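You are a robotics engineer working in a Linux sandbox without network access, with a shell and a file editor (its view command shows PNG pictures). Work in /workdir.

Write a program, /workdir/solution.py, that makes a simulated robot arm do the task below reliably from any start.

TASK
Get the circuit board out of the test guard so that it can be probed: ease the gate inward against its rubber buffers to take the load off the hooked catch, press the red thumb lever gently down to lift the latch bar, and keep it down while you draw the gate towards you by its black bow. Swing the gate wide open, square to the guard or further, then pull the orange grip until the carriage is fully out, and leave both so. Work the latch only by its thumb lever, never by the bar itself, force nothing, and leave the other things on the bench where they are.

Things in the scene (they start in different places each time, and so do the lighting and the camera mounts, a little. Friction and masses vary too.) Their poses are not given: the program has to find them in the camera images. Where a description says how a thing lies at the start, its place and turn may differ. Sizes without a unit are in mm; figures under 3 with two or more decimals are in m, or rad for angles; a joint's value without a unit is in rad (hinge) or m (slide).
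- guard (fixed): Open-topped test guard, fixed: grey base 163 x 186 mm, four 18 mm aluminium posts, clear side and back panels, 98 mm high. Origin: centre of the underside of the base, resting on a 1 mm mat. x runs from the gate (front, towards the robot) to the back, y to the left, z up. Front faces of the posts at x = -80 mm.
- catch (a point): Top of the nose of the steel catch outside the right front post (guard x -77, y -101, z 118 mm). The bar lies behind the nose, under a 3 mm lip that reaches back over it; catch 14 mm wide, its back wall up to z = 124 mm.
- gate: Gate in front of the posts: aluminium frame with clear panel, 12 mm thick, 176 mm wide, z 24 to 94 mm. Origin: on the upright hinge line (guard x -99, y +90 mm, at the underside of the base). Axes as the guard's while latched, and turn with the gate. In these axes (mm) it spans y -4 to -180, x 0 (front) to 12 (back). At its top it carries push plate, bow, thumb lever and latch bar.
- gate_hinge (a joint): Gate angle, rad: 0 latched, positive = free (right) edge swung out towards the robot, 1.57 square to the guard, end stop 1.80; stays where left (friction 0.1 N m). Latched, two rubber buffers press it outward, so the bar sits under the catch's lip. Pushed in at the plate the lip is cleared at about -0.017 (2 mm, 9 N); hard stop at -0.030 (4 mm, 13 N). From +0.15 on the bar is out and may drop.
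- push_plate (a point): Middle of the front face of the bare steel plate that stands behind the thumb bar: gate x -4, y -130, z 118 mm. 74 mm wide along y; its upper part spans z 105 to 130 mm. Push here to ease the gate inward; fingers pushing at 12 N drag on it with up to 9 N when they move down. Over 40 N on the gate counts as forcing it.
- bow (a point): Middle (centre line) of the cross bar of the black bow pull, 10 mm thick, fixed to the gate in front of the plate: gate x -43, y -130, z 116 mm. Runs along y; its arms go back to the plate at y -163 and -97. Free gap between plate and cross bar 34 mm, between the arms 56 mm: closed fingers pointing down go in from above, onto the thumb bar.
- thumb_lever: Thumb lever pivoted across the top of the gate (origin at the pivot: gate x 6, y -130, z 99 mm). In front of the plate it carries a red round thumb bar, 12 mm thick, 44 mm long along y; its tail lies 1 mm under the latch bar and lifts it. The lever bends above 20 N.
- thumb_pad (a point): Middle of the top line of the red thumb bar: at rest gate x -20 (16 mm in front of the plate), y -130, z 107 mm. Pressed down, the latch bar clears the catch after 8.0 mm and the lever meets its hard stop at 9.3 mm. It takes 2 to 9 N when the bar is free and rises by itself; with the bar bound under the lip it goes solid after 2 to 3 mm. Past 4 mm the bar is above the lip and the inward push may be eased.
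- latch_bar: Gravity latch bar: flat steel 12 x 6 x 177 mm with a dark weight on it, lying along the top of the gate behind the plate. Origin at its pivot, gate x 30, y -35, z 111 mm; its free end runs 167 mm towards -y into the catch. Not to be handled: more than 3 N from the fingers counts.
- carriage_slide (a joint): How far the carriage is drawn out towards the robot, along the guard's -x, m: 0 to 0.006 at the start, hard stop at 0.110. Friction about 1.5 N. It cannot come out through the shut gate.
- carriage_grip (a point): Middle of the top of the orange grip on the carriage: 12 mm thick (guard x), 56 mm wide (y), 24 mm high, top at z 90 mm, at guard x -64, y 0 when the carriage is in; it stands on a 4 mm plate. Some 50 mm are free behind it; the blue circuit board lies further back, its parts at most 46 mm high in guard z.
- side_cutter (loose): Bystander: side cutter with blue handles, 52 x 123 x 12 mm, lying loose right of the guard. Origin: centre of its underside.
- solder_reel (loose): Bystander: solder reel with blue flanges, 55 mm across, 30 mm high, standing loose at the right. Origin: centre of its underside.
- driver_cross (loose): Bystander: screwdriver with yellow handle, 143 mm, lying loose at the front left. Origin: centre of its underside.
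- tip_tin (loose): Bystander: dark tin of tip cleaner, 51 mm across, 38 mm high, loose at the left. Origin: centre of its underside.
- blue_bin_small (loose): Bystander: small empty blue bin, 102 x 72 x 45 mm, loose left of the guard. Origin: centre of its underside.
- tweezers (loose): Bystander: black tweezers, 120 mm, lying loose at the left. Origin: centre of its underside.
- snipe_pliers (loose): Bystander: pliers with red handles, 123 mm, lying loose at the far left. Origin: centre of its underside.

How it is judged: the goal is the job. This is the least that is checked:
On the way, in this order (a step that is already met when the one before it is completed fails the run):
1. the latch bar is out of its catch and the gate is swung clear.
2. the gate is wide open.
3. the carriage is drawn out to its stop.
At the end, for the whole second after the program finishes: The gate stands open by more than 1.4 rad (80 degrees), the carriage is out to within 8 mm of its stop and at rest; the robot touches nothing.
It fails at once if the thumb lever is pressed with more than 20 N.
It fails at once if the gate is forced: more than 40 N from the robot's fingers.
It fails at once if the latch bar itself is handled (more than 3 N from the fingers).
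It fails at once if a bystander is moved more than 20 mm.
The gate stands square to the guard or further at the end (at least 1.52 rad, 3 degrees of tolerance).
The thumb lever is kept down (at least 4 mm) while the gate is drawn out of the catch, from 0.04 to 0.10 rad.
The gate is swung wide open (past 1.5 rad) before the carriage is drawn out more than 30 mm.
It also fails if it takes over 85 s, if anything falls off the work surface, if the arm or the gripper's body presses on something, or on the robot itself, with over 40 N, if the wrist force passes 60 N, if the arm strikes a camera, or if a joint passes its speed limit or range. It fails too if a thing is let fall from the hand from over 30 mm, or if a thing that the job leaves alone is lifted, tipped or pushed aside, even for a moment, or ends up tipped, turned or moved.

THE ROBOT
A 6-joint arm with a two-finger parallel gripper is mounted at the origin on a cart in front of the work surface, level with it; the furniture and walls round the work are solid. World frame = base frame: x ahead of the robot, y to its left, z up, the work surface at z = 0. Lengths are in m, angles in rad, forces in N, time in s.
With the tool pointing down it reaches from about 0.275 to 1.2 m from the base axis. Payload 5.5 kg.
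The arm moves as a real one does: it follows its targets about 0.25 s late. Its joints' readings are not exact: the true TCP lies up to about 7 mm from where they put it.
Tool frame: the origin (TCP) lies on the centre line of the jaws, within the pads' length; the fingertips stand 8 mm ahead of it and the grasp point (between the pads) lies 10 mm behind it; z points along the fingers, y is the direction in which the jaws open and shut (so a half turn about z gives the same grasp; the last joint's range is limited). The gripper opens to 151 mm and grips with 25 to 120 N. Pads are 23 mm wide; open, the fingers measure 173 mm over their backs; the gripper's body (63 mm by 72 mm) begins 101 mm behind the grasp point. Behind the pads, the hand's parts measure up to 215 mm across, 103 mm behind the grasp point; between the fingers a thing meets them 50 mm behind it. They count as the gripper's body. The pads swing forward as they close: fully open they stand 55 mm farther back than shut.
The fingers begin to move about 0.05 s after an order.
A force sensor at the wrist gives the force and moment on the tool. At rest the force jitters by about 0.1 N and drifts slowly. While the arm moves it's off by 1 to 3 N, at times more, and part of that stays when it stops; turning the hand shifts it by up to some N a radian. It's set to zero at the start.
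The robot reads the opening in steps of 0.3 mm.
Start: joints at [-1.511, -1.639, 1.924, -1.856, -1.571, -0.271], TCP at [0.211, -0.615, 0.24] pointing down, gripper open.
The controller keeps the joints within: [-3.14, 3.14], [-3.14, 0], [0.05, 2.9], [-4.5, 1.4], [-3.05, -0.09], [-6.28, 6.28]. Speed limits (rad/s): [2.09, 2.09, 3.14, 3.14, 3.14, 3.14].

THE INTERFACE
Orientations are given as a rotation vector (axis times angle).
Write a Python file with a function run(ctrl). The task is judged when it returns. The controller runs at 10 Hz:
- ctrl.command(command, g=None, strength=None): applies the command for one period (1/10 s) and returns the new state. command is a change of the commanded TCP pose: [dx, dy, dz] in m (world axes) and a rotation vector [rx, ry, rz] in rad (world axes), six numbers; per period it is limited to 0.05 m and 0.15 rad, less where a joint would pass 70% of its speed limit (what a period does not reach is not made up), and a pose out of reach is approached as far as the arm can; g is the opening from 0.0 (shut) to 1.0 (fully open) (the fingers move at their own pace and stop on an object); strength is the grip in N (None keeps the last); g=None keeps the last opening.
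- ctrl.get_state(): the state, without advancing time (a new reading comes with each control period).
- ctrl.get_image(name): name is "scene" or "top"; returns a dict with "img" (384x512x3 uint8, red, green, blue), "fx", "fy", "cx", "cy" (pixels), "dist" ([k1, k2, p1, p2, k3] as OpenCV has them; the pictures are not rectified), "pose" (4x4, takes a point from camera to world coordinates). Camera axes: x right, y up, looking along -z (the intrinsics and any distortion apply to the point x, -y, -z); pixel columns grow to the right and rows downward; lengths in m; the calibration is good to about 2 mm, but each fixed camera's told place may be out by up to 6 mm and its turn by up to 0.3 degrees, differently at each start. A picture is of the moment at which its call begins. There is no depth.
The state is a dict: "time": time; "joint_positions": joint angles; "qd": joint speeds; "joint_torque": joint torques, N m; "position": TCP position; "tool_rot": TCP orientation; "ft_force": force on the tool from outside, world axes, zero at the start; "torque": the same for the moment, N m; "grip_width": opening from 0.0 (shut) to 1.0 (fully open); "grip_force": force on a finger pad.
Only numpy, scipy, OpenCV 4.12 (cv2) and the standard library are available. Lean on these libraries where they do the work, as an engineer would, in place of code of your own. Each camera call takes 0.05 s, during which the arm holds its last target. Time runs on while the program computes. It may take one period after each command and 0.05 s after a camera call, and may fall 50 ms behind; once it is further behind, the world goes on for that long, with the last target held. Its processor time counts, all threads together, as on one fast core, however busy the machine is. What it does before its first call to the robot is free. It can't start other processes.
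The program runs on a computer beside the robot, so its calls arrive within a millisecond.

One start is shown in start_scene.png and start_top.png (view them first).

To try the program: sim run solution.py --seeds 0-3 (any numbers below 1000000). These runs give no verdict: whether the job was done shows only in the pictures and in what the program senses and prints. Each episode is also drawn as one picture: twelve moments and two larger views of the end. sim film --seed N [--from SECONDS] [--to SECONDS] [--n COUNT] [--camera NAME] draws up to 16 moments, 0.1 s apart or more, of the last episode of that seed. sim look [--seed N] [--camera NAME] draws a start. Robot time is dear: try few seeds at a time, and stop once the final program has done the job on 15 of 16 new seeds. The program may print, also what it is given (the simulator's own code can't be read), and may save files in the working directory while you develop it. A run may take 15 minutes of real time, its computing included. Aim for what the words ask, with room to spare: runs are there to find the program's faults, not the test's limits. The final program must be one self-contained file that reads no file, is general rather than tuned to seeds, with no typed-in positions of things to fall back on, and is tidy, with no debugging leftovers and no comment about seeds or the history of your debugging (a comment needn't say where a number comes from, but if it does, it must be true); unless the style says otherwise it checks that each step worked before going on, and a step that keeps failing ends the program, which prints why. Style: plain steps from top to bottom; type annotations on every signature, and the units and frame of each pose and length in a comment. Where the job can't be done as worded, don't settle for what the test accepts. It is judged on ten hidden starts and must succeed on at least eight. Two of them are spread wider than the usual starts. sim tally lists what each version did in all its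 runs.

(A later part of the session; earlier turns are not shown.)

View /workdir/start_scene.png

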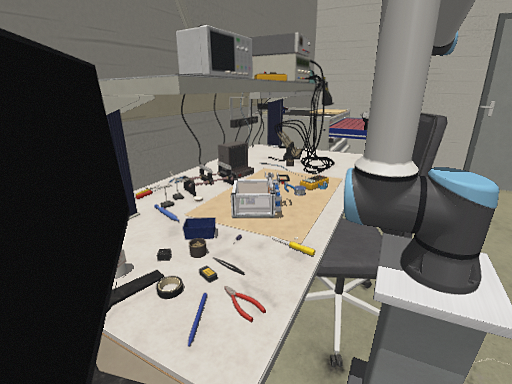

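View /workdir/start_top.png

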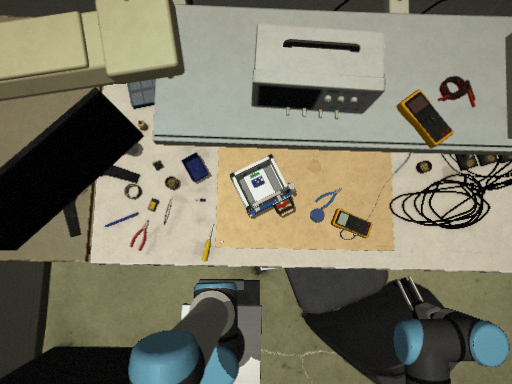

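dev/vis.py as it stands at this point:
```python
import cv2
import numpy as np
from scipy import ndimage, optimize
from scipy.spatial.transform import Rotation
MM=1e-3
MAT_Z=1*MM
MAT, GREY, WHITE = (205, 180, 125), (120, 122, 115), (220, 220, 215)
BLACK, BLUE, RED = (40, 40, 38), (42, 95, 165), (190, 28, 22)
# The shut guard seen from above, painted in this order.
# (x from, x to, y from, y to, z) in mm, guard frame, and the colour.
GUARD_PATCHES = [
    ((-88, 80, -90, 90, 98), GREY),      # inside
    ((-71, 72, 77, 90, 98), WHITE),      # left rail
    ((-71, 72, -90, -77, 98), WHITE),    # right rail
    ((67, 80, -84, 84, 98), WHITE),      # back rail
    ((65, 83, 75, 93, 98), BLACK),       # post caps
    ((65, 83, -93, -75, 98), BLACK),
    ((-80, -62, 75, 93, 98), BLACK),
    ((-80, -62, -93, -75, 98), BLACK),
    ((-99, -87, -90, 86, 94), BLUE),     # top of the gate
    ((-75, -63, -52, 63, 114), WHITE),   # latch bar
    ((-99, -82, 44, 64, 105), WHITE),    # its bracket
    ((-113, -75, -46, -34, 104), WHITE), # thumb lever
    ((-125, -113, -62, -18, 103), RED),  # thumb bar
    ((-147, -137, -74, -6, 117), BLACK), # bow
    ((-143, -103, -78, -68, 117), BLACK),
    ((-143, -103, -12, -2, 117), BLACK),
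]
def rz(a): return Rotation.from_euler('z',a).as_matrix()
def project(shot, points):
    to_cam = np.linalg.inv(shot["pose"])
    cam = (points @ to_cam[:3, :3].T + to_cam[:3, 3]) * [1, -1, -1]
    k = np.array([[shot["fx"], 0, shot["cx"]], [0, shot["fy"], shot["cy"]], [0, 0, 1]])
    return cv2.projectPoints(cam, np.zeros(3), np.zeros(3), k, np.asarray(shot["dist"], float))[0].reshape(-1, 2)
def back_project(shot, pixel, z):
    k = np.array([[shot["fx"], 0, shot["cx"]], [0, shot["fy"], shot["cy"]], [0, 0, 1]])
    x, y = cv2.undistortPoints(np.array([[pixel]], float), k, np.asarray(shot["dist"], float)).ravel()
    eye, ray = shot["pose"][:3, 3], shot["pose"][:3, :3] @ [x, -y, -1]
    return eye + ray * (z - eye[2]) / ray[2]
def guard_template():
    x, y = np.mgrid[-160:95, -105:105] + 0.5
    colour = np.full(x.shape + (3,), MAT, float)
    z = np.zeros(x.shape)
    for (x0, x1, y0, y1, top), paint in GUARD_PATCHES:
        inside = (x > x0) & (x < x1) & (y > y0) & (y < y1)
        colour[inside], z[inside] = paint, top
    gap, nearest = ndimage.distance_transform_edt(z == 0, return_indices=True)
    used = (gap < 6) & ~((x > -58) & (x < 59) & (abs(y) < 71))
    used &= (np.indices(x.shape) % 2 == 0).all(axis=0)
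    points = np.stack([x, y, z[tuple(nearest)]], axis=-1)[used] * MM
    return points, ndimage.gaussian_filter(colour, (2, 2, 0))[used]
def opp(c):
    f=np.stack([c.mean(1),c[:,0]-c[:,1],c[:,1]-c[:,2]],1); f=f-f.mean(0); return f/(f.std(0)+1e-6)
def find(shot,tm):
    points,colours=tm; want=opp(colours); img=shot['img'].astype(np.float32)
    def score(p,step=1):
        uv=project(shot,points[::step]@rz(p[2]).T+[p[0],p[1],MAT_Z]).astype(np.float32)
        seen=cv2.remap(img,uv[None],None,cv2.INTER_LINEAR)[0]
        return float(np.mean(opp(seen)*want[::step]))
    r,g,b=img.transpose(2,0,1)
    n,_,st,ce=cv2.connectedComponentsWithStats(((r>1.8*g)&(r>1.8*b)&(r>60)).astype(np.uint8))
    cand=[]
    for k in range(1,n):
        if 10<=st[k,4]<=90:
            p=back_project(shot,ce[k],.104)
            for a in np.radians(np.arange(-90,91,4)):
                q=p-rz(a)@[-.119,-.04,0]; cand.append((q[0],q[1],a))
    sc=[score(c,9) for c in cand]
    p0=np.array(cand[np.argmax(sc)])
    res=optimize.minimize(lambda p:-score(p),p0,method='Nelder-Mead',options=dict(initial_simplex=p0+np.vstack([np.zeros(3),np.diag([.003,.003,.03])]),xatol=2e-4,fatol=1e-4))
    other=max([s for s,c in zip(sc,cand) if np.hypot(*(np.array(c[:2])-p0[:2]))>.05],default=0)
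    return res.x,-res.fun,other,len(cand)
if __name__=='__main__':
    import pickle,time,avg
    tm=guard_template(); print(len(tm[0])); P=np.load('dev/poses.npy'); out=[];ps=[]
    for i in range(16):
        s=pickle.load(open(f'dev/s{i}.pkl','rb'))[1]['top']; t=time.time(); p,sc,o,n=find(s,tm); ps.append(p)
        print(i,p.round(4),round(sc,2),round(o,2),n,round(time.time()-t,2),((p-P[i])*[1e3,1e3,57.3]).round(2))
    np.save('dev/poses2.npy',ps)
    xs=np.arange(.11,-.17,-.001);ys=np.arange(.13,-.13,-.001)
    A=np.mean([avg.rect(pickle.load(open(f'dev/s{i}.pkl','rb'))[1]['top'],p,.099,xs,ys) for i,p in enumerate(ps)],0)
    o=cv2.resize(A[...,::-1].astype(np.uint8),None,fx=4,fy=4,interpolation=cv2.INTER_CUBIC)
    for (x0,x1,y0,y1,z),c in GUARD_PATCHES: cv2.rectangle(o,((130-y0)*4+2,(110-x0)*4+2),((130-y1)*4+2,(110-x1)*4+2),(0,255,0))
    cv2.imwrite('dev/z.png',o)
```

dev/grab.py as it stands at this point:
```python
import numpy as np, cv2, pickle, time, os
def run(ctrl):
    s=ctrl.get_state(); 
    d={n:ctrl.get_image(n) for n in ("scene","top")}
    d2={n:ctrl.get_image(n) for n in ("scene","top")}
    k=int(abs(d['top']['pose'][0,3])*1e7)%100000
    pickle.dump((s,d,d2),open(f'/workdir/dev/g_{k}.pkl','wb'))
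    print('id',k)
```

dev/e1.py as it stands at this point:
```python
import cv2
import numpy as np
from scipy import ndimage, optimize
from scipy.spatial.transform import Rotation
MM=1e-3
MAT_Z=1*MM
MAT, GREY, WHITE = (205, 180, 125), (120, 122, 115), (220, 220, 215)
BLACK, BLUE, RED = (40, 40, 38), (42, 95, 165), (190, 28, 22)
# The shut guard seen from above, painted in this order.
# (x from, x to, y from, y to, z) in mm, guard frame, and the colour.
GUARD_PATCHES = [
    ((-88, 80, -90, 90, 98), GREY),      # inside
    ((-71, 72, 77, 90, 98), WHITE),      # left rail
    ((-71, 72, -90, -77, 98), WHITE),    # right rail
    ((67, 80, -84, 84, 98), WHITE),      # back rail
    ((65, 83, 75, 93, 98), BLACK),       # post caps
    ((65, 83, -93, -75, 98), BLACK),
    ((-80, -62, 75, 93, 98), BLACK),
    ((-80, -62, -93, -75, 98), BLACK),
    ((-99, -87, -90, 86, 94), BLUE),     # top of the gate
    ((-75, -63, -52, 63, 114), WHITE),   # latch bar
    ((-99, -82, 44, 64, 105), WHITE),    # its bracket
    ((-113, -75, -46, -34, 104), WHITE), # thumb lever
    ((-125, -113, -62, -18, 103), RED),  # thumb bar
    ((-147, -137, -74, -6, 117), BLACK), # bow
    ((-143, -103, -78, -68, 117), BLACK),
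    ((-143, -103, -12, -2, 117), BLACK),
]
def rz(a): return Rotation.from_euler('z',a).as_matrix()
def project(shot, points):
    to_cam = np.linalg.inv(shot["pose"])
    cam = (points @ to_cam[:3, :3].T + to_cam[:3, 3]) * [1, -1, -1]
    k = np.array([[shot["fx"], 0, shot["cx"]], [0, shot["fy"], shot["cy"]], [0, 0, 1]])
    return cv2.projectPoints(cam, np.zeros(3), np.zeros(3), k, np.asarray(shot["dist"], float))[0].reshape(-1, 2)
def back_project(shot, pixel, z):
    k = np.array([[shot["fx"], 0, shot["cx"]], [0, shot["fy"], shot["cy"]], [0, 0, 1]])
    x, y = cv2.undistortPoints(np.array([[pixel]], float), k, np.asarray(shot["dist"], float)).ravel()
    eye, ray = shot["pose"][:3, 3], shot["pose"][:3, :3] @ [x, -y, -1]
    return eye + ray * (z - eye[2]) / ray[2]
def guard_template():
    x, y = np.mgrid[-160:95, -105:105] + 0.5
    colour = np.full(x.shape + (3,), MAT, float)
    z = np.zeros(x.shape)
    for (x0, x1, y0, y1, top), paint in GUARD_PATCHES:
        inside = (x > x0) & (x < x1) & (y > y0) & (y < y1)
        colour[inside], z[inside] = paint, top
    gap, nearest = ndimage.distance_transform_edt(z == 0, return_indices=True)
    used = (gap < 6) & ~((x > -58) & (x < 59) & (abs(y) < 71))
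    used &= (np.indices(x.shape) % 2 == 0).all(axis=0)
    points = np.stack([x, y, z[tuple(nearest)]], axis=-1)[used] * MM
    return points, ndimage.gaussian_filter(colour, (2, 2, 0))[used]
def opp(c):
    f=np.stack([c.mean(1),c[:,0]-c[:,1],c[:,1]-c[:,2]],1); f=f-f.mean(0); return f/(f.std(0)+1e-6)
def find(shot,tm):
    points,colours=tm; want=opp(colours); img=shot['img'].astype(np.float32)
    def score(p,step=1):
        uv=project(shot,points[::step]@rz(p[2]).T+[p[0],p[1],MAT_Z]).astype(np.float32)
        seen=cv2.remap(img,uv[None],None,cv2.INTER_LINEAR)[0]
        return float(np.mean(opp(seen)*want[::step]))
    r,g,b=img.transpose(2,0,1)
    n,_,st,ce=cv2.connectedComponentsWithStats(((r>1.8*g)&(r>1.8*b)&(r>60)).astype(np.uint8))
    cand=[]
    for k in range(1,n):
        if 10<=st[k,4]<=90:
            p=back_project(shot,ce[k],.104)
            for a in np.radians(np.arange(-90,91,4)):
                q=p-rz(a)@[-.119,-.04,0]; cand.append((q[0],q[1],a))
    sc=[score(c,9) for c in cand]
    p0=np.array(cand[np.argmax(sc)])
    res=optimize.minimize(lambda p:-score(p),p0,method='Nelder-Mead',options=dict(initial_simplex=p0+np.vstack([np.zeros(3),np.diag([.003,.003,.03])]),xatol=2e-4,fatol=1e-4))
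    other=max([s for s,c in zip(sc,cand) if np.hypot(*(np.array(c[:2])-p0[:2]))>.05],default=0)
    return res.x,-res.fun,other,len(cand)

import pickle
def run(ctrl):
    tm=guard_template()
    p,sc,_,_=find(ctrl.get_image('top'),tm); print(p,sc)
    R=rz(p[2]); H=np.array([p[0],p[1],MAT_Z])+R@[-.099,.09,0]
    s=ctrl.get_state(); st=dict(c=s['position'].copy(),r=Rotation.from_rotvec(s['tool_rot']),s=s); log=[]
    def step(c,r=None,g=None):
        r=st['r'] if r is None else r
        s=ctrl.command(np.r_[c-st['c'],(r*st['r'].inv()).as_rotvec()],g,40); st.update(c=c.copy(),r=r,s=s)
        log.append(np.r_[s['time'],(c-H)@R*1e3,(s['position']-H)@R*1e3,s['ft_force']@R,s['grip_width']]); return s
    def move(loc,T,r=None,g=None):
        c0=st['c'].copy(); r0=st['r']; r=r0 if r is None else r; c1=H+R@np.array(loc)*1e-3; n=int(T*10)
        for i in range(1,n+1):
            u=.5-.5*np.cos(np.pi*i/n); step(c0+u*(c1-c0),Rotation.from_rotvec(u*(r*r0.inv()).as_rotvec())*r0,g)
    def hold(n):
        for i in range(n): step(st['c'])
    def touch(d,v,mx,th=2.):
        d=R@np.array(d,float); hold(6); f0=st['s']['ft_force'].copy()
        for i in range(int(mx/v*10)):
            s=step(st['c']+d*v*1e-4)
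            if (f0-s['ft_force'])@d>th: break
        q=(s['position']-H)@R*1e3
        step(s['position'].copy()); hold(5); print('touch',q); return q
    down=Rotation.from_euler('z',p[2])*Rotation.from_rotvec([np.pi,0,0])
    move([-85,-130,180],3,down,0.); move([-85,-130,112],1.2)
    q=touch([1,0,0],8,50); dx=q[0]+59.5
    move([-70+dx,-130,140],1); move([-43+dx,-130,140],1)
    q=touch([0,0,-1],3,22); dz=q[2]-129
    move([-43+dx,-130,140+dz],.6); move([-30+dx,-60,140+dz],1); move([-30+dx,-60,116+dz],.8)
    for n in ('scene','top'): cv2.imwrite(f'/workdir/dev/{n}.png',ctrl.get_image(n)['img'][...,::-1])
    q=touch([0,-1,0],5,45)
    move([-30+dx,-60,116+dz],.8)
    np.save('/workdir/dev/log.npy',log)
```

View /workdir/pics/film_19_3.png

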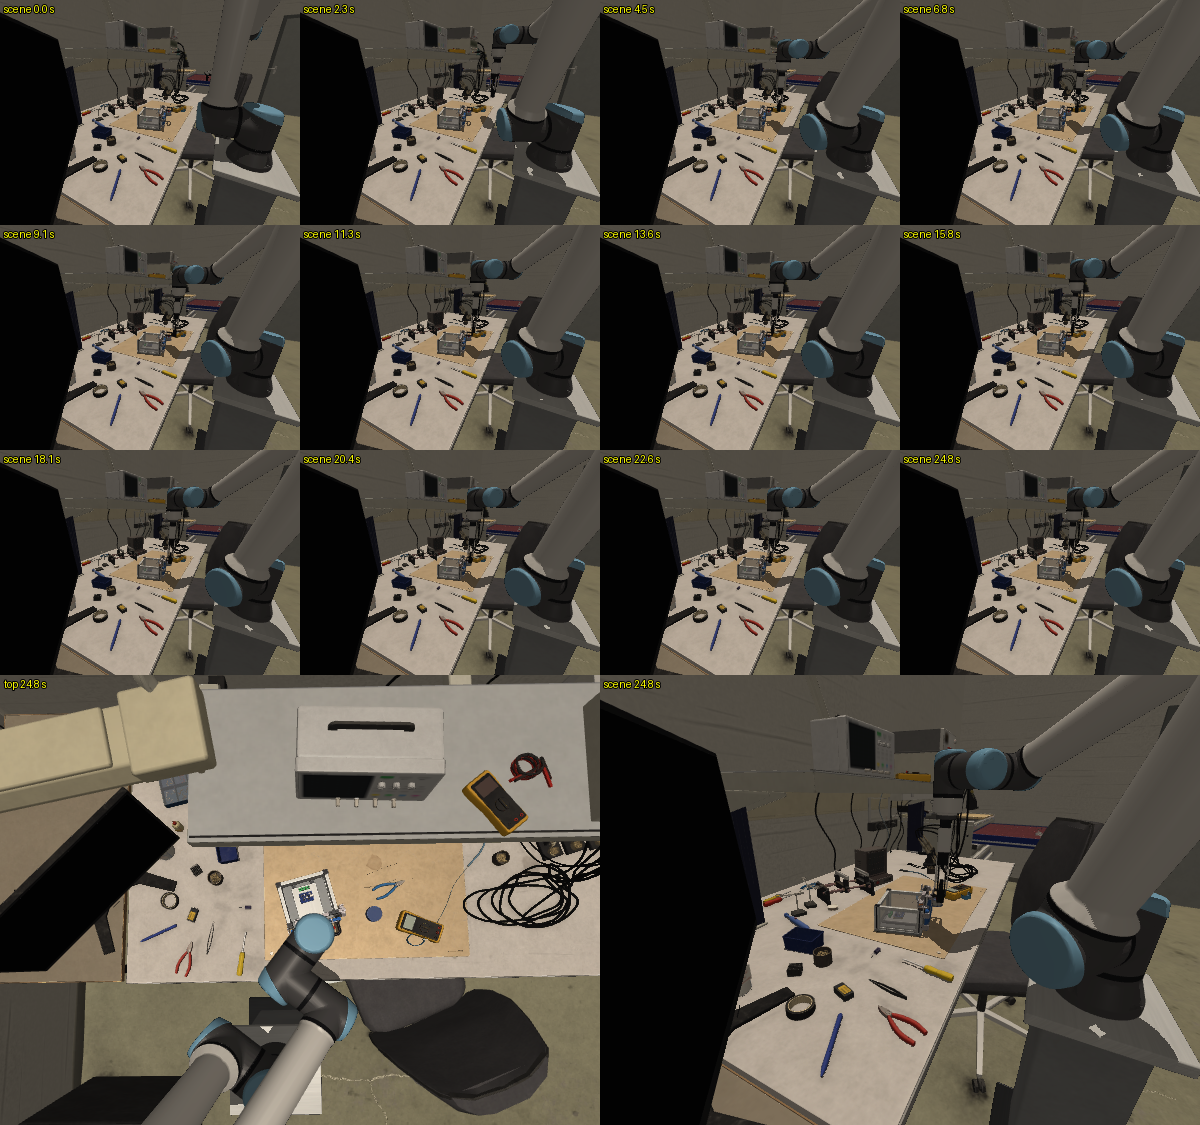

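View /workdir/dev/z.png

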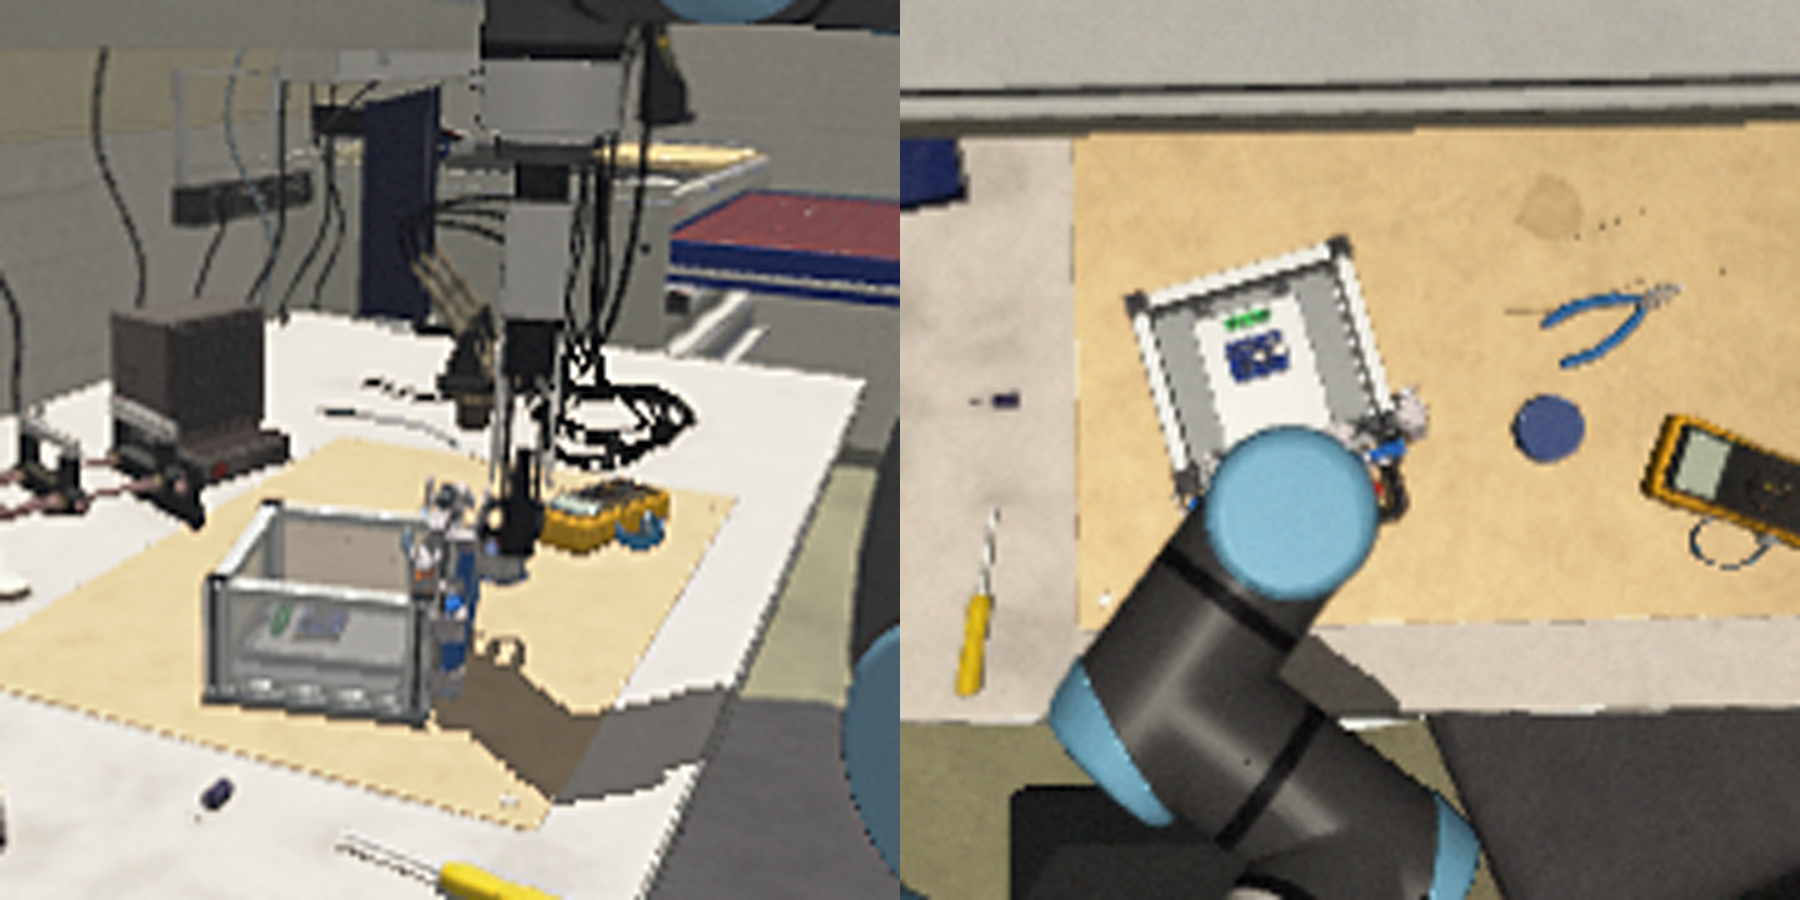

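```bash
cd /workdir; python3 - <<'E'
src=open('dev/vis.py').read().split("if __name__")[0]
open('dev/e2.py','w').write(src+'''
def run(ctrl):
    tm=guard_template()
    p,sc,_,_=find(ctrl.get_image('top'),tm); print(p,sc)
    R=rz(p[2]); H=np.array([p[0],p[1],MAT_Z+.008])+R@[-.099,.09,0]
    s=ctrl.get_state(); st=dict(c=s['position'].copy(),r=Rotation.from_rotvec(s['tool_rot']),s=s,f0=np.zeros(3)); log=[]
    def F(): return (st['s']['ft_force']-st['f0'])@R
    def P(): return (st['s']['position']-H)@R*1e3
    def step(c,r=None,g=None):
        r=st['r'] if r is None else r
        s=ctrl.command(np.r_[c-st['c'],(r*st['r'].inv()).as_rotvec()],g,40); st.update(c=c.copy(),r=r,s=s)
        log.append(np.r_[s['time'],(c-H)@R*1e3,P(),F(),s['torque']@R*100]); return s
    def move(loc,T,r=None,g=None,stop=lambda:False,lin=False):
        c0=st['c'].copy(); r0=st['r']; r=r0 if r is None else r; c1=H+R@np.array(loc)*1e-3; n=int(T*10)
        for i in range(1,n+1):
            u=i/n if lin else .5-.5*np.cos(np.pi*i/n); step(c0+u*(c1-c0),Rotation.from_rotvec(u*(r*r0.inv()).as_rotvec())*r0,g)
            if stop(): print('stopped',st['s']['time'],P(),F()); step(st['s']['position'].copy()); return True
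    def hold(n):
        for i in range(n): step(st['c'])
    def zero(): hold(6); st['f0']=st['s']['ft_force'].copy()
    def touch(d,v,mx,th=2.):
        d=np.array(d,float); zero()
        for i in range(int(mx/v*10)):
            s=step(st['c']+R@d*v*1e-4)
            if -F()@d>th: break
        q=P(); step(s['position']-R@d*.002); print('touch',q); return q
    down=Rotation.from_euler('z',p[2])*Rotation.from_rotvec([np.pi,0,0])
    move([-85,-130,170],2.5,down,0.); move([-85,-130,104],1.)
    q=touch([1,0,0],8,50); H+=R@[(q[0]+59.5)*1e-3,0,0]
    move([-65,-130,132],.7); move([-43,-130,132],.7)
    q=touch([0,0,-1],3,22); H[2]+=(q[2]-121)*1e-3
    move([-43,-130,130],.4); move([-30,-58,130],1); move([-30,-58,108],.7)
    q=touch([0,-1,0],6,45); H+=R@[0,(q[1]+81)*1e-3,0]
    move([-30,-76,136],.7); move([-21,-123,136],1); zero(); n0=len(log)
    move([-21,-123,110],1.5,stop=lambda:F()[2]>4); zero()
    move([-9,-123,110],3,lin=True,stop=lambda:F()[0]<-11.5); hold(5)
    c=(st['c']-H)@R*1e3
    move([c[0],-123,101],3,lin=True,stop=lambda:F()[2]>16); hold(4)
    if P()[2]<102.5:
      move([-28,-123,101],4,lin=True,stop=lambda:F()[2]>14 or F()[0]>9); hold(4)
      c=(st['c']-H)@R*1e3
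      move([c[0],-123,96.5],4.5,lin=True,stop=lambda:F()[2]>12); hold(5)
      c=(st['c']-H)@R*1e3
      move([c[0]-6,-137,c[2]],2,lin=True,stop=lambda:F()[2]>15 or np.hypot(*F()[:2])>15); hold(3)
      move([c[0]-26,-132,c[2]],2.5,lin=True,stop=lambda:F()[2]>15 or np.hypot(*F()[:2])>15); hold(3)
      c=(st['c']-H)@R*1e3
      move([c[0],c[1],110],2,lin=True); hold(5)
      move([c[0]-10,c[1],110],2,lin=True,stop=lambda:np.hypot(*F()[:2])>8); hold(5)
    np.save('/workdir/dev/log.npy',log[n0:])
''')
E
sim run dev/e2.py --seeds 3; python3 -c "
import numpy as np; np.set_printoptions(precision=2,suppress=True,linewidth=150,threshold=100000); L=np.load('dev/log.npy')
for r in L[14:]: print(' '.join('%.1f'%x for x in r[:10]))"
```

```text
seed 3: ran (30.72 s, 0.17 s of it while the program computed)
  peaks (forces smoothed over 0.04 s; joint_speed as a share of its limit): {'wrist_N': 22.44, 'joint_speed': 0.21}
  printed:
    [ 0.58658859 -0.12573166  0.26491451] 0.8862608658000637
    touch [ -57.59703271 -130.01539039  103.94747266]
    touch [ -42.97013536 -130.07196761  125.63232385]
    touch [-30.00621052 -79.0310437  107.89601342]
    stopped 25.9167 [ -13.48187188 -123.06727891  109.93017633] [-12.27814067   1.01322783   6.99327471]
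    stopped 28.9167 [ -13.74706264 -123.61782854  104.17803621] [-11.67665885   2.64941824  17.44387318]
seed 3 drawn, picture: /workdir/pics/film_20_3.png
1 run
23.0 -21.0 -123.0 110.0 -21.0 -123.0 112.1 0.6 -0.3 -0.4
23.1 -21.0 -123.0 110.0 -21.0 -123.0 111.1 0.3 -0.0 -0.4
23.2 -21.0 -123.0 110.0 -21.0 -123.0 110.5 0.4 -0.0 -0.0
23.3 -21.0 -123.0 110.0 -21.0 -123.0 110.3 0.6 -0.1 0.0
23.4 -21.0 -123.0 110.0 -21.0 -123.0 110.1 0.3 -0.1 -0.2
23.5 -21.0 -123.0 110.0 -21.0 -123.0 110.1 0.4 -0.1 -0.2
23.6 -21.0 -123.0 110.0 -21.0 -123.0 110.0 0.3 0.0 -0.2
23.7 -20.6 -123.0 110.0 -21.0 -123.0 110.0 -0.1 0.1 -0.0
23.8 -20.2 -123.0 110.0 -20.9 -123.0 110.0 -0.1 0.2 0.1
23.9 -19.8 -123.0 110.0 -20.6 -123.0 110.0 -0.1 0.2 0.2
24.0 -19.4 -123.0 110.0 -20.3 -123.0 110.0 0.0 0.1 0.2
24.1 -19.0 -123.0 110.0 -19.9 -123.0 110.0 -0.2 0.1 -0.0
24.2 -18.6 -123.0 110.0 -19.6 -123.0 110.0 -0.4 0.1 0.0
24.3 -18.2 -123.0 110.0 -19.2 -123.0 110.0 -0.3 0.2 0.1
24.4 -17.8 -123.0 110.0 -18.7 -123.0 110.0 -0.5 0.4 0.1
24.5 -17.4 -123.0 110.0 -18.4 -123.0 110.0 -0.4 0.1 0.3
24.6 -17.0 -123.0 110.0 -18.0 -123.0 110.0 -0.3 0.2 0.3
24.7 -16.6 -123.0 110.0 -17.6 -123.0 110.0 -0.3 -0.0 0.1
24.8 -16.2 -123.0 110.0 -17.2 -123.0 110.0 -0.5 0.2 -0.0
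24.9 -15.8 -123.0 110.0 -16.8 -123.0 110.0 -0.5 0.1 -0.0
25.0 -15.4 -123.0 110.0 -16.4 -123.0 110.0 -0.5 0.5 0.0
25.1 -15.0 -123.0 110.0 -16.0 -123.0 110.0 -0.5 0.5 -0.2
25.2 -14.6 -123.0 110.0 -15.6 -123.0 110.0 -2.7 0.4 1.1
25.3 -14.2 -123.0 110.0 -15.5 -123.1 110.0 -7.2 0.9 3.9
25.4 -13.8 -123.0 110.0 -15.2 -123.0 110.0 -7.8 1.1 4.3
25.5 -13.4 -123.0 110.0 -14.9 -123.1 110.0 -8.7 0.9 4.7
25.6 -13.0 -123.0 110.0 -14.5 -123.1 110.0 -9.5 0.8 5.1
25.7 -12.6 -123.0 110.0 -14.2 -123.1 109.9 -10.6 0.8 5.9
25.8 -12.2 -123.0 110.0 -13.8 -123.1 109.9 -11.3 1.0 6.3
25.9 -11.8 -123.0 110.0 -13.5 -123.1 109.9 -12.3 1.0 7.0
26.0 -13.5 -123.1 109.9 -13.2 -123.1 109.9 -12.8 1.2 7.1
26.1 -13.5 -123.1 109.9 -13.3 -123.1 109.9 -10.2 0.8 5.3
26.2 -13.5 -123.1 109.9 -13.6 -123.1 109.9 -9.3 0.9 5.2
26.3 -13.5 -123.1 109.9 -13.8 -123.1 109.9 -8.7 0.8 5.1
26.4 -13.5 -123.1 109.9 -13.9 -123.1 109.9 -8.4 1.0 4.8
26.5 -13.5 -123.1 109.9 -13.9 -123.1 109.9 -8.5 1.1 5.0
26.6 -13.5 -123.1 109.6 -13.9 -123.1 109.9 -8.3 1.2 5.3
26.7 -13.5 -123.1 109.3 -13.9 -123.2 109.9 -9.2 2.2 7.8
26.8 -13.5 -123.1 109.0 -13.9 -123.2 109.8 -9.5 2.2 8.7
26.9 -13.5 -123.1 108.7 -13.9 -123.2 109.6 -9.7 1.9 8.8
27.0 -13.5 -123.1 108.4 -13.9 -123.3 109.3 -10.0 1.8 9.1
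27.1 -13.5 -123.1 108.1 -13.9 -123.3 109.1 -10.0 1.5 9.4
27.2 -13.5 -123.1 107.8 -13.9 -123.3 108.8 -10.2 1.1 9.3
27.3 -13.5 -123.0 107.5 -13.9 -123.3 108.5 -10.5 1.1 9.6
27.4 -13.5 -123.0 107.3 -13.9 -123.4 108.2 -10.4 0.9 9.6
27.5 -13.5 -123.0 107.0 -13.9 -123.4 108.0 -10.7 0.8 9.3
27.6 -13.5 -123.0 106.7 -13.9 -123.4 107.7 -10.5 0.4 9.5
27.7 -13.5 -123.0 106.4 -13.9 -123.4 107.4 -10.8 0.2 10.0
27.8 -13.5 -123.0 106.1 -13.9 -123.4 107.1 -11.0 0.2 10.3
27.9 -13.5 -123.0 105.8 -13.9 -123.5 106.8 -10.6 0.1 9.7
28.0 -13.5 -123.0 105.5 -13.9 -123.5 106.5 -10.7 -0.2 9.7
28.1 -13.5 -123.0 105.2 -13.9 -123.5 106.2 -10.9 -0.3 9.8
28.2 -13.5 -123.0 104.9 -13.9 -123.5 105.9 -10.8 -0.1 9.9
28.3 -13.5 -123.0 104.6 -13.9 -123.5 105.7 -10.6 0.4 11.2
28.4 -13.5 -123.0 104.3 -13.9 -123.5 105.4 -9.7 -0.4 9.3
28.5 -13.5 -123.0 104.0 -13.9 -123.5 105.0 -9.5 -0.2 9.1
28.6 -13.5 -123.0 103.7 -13.9 -123.5 104.8 -9.9 -0.1 9.9
28.7 -13.5 -123.0 103.4 -13.8 -123.5 104.5 -10.9 1.2 13.0
28.8 -13.5 -123.0 103.1 -13.8 -123.6 104.4 -11.2 2.1 15.3
28.9 -13.5 -123.0 102.8 -13.7 -123.6 104.2 -11.7 2.6 17.4
29.0 -13.7 -123.6 104.2 -13.7 -123.7 104.0 -11.7 3.4 19.3
29.1 -13.7 -123.6 104.2 -13.8 -123.7 104.1 -9.1 2.7 14.0
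29.2 -13.7 -123.6 104.2 -13.8 -123.8 104.3 -7.3 2.6 11.4
29.3 -13.7 -123.6 104.2 -13.9 -123.8 104.4 -7.3 2.8 10.4
29.4 -13.7 -123.6 104.2 -13.9 -123.8 104.4 -7.1 2.7 9.9
```

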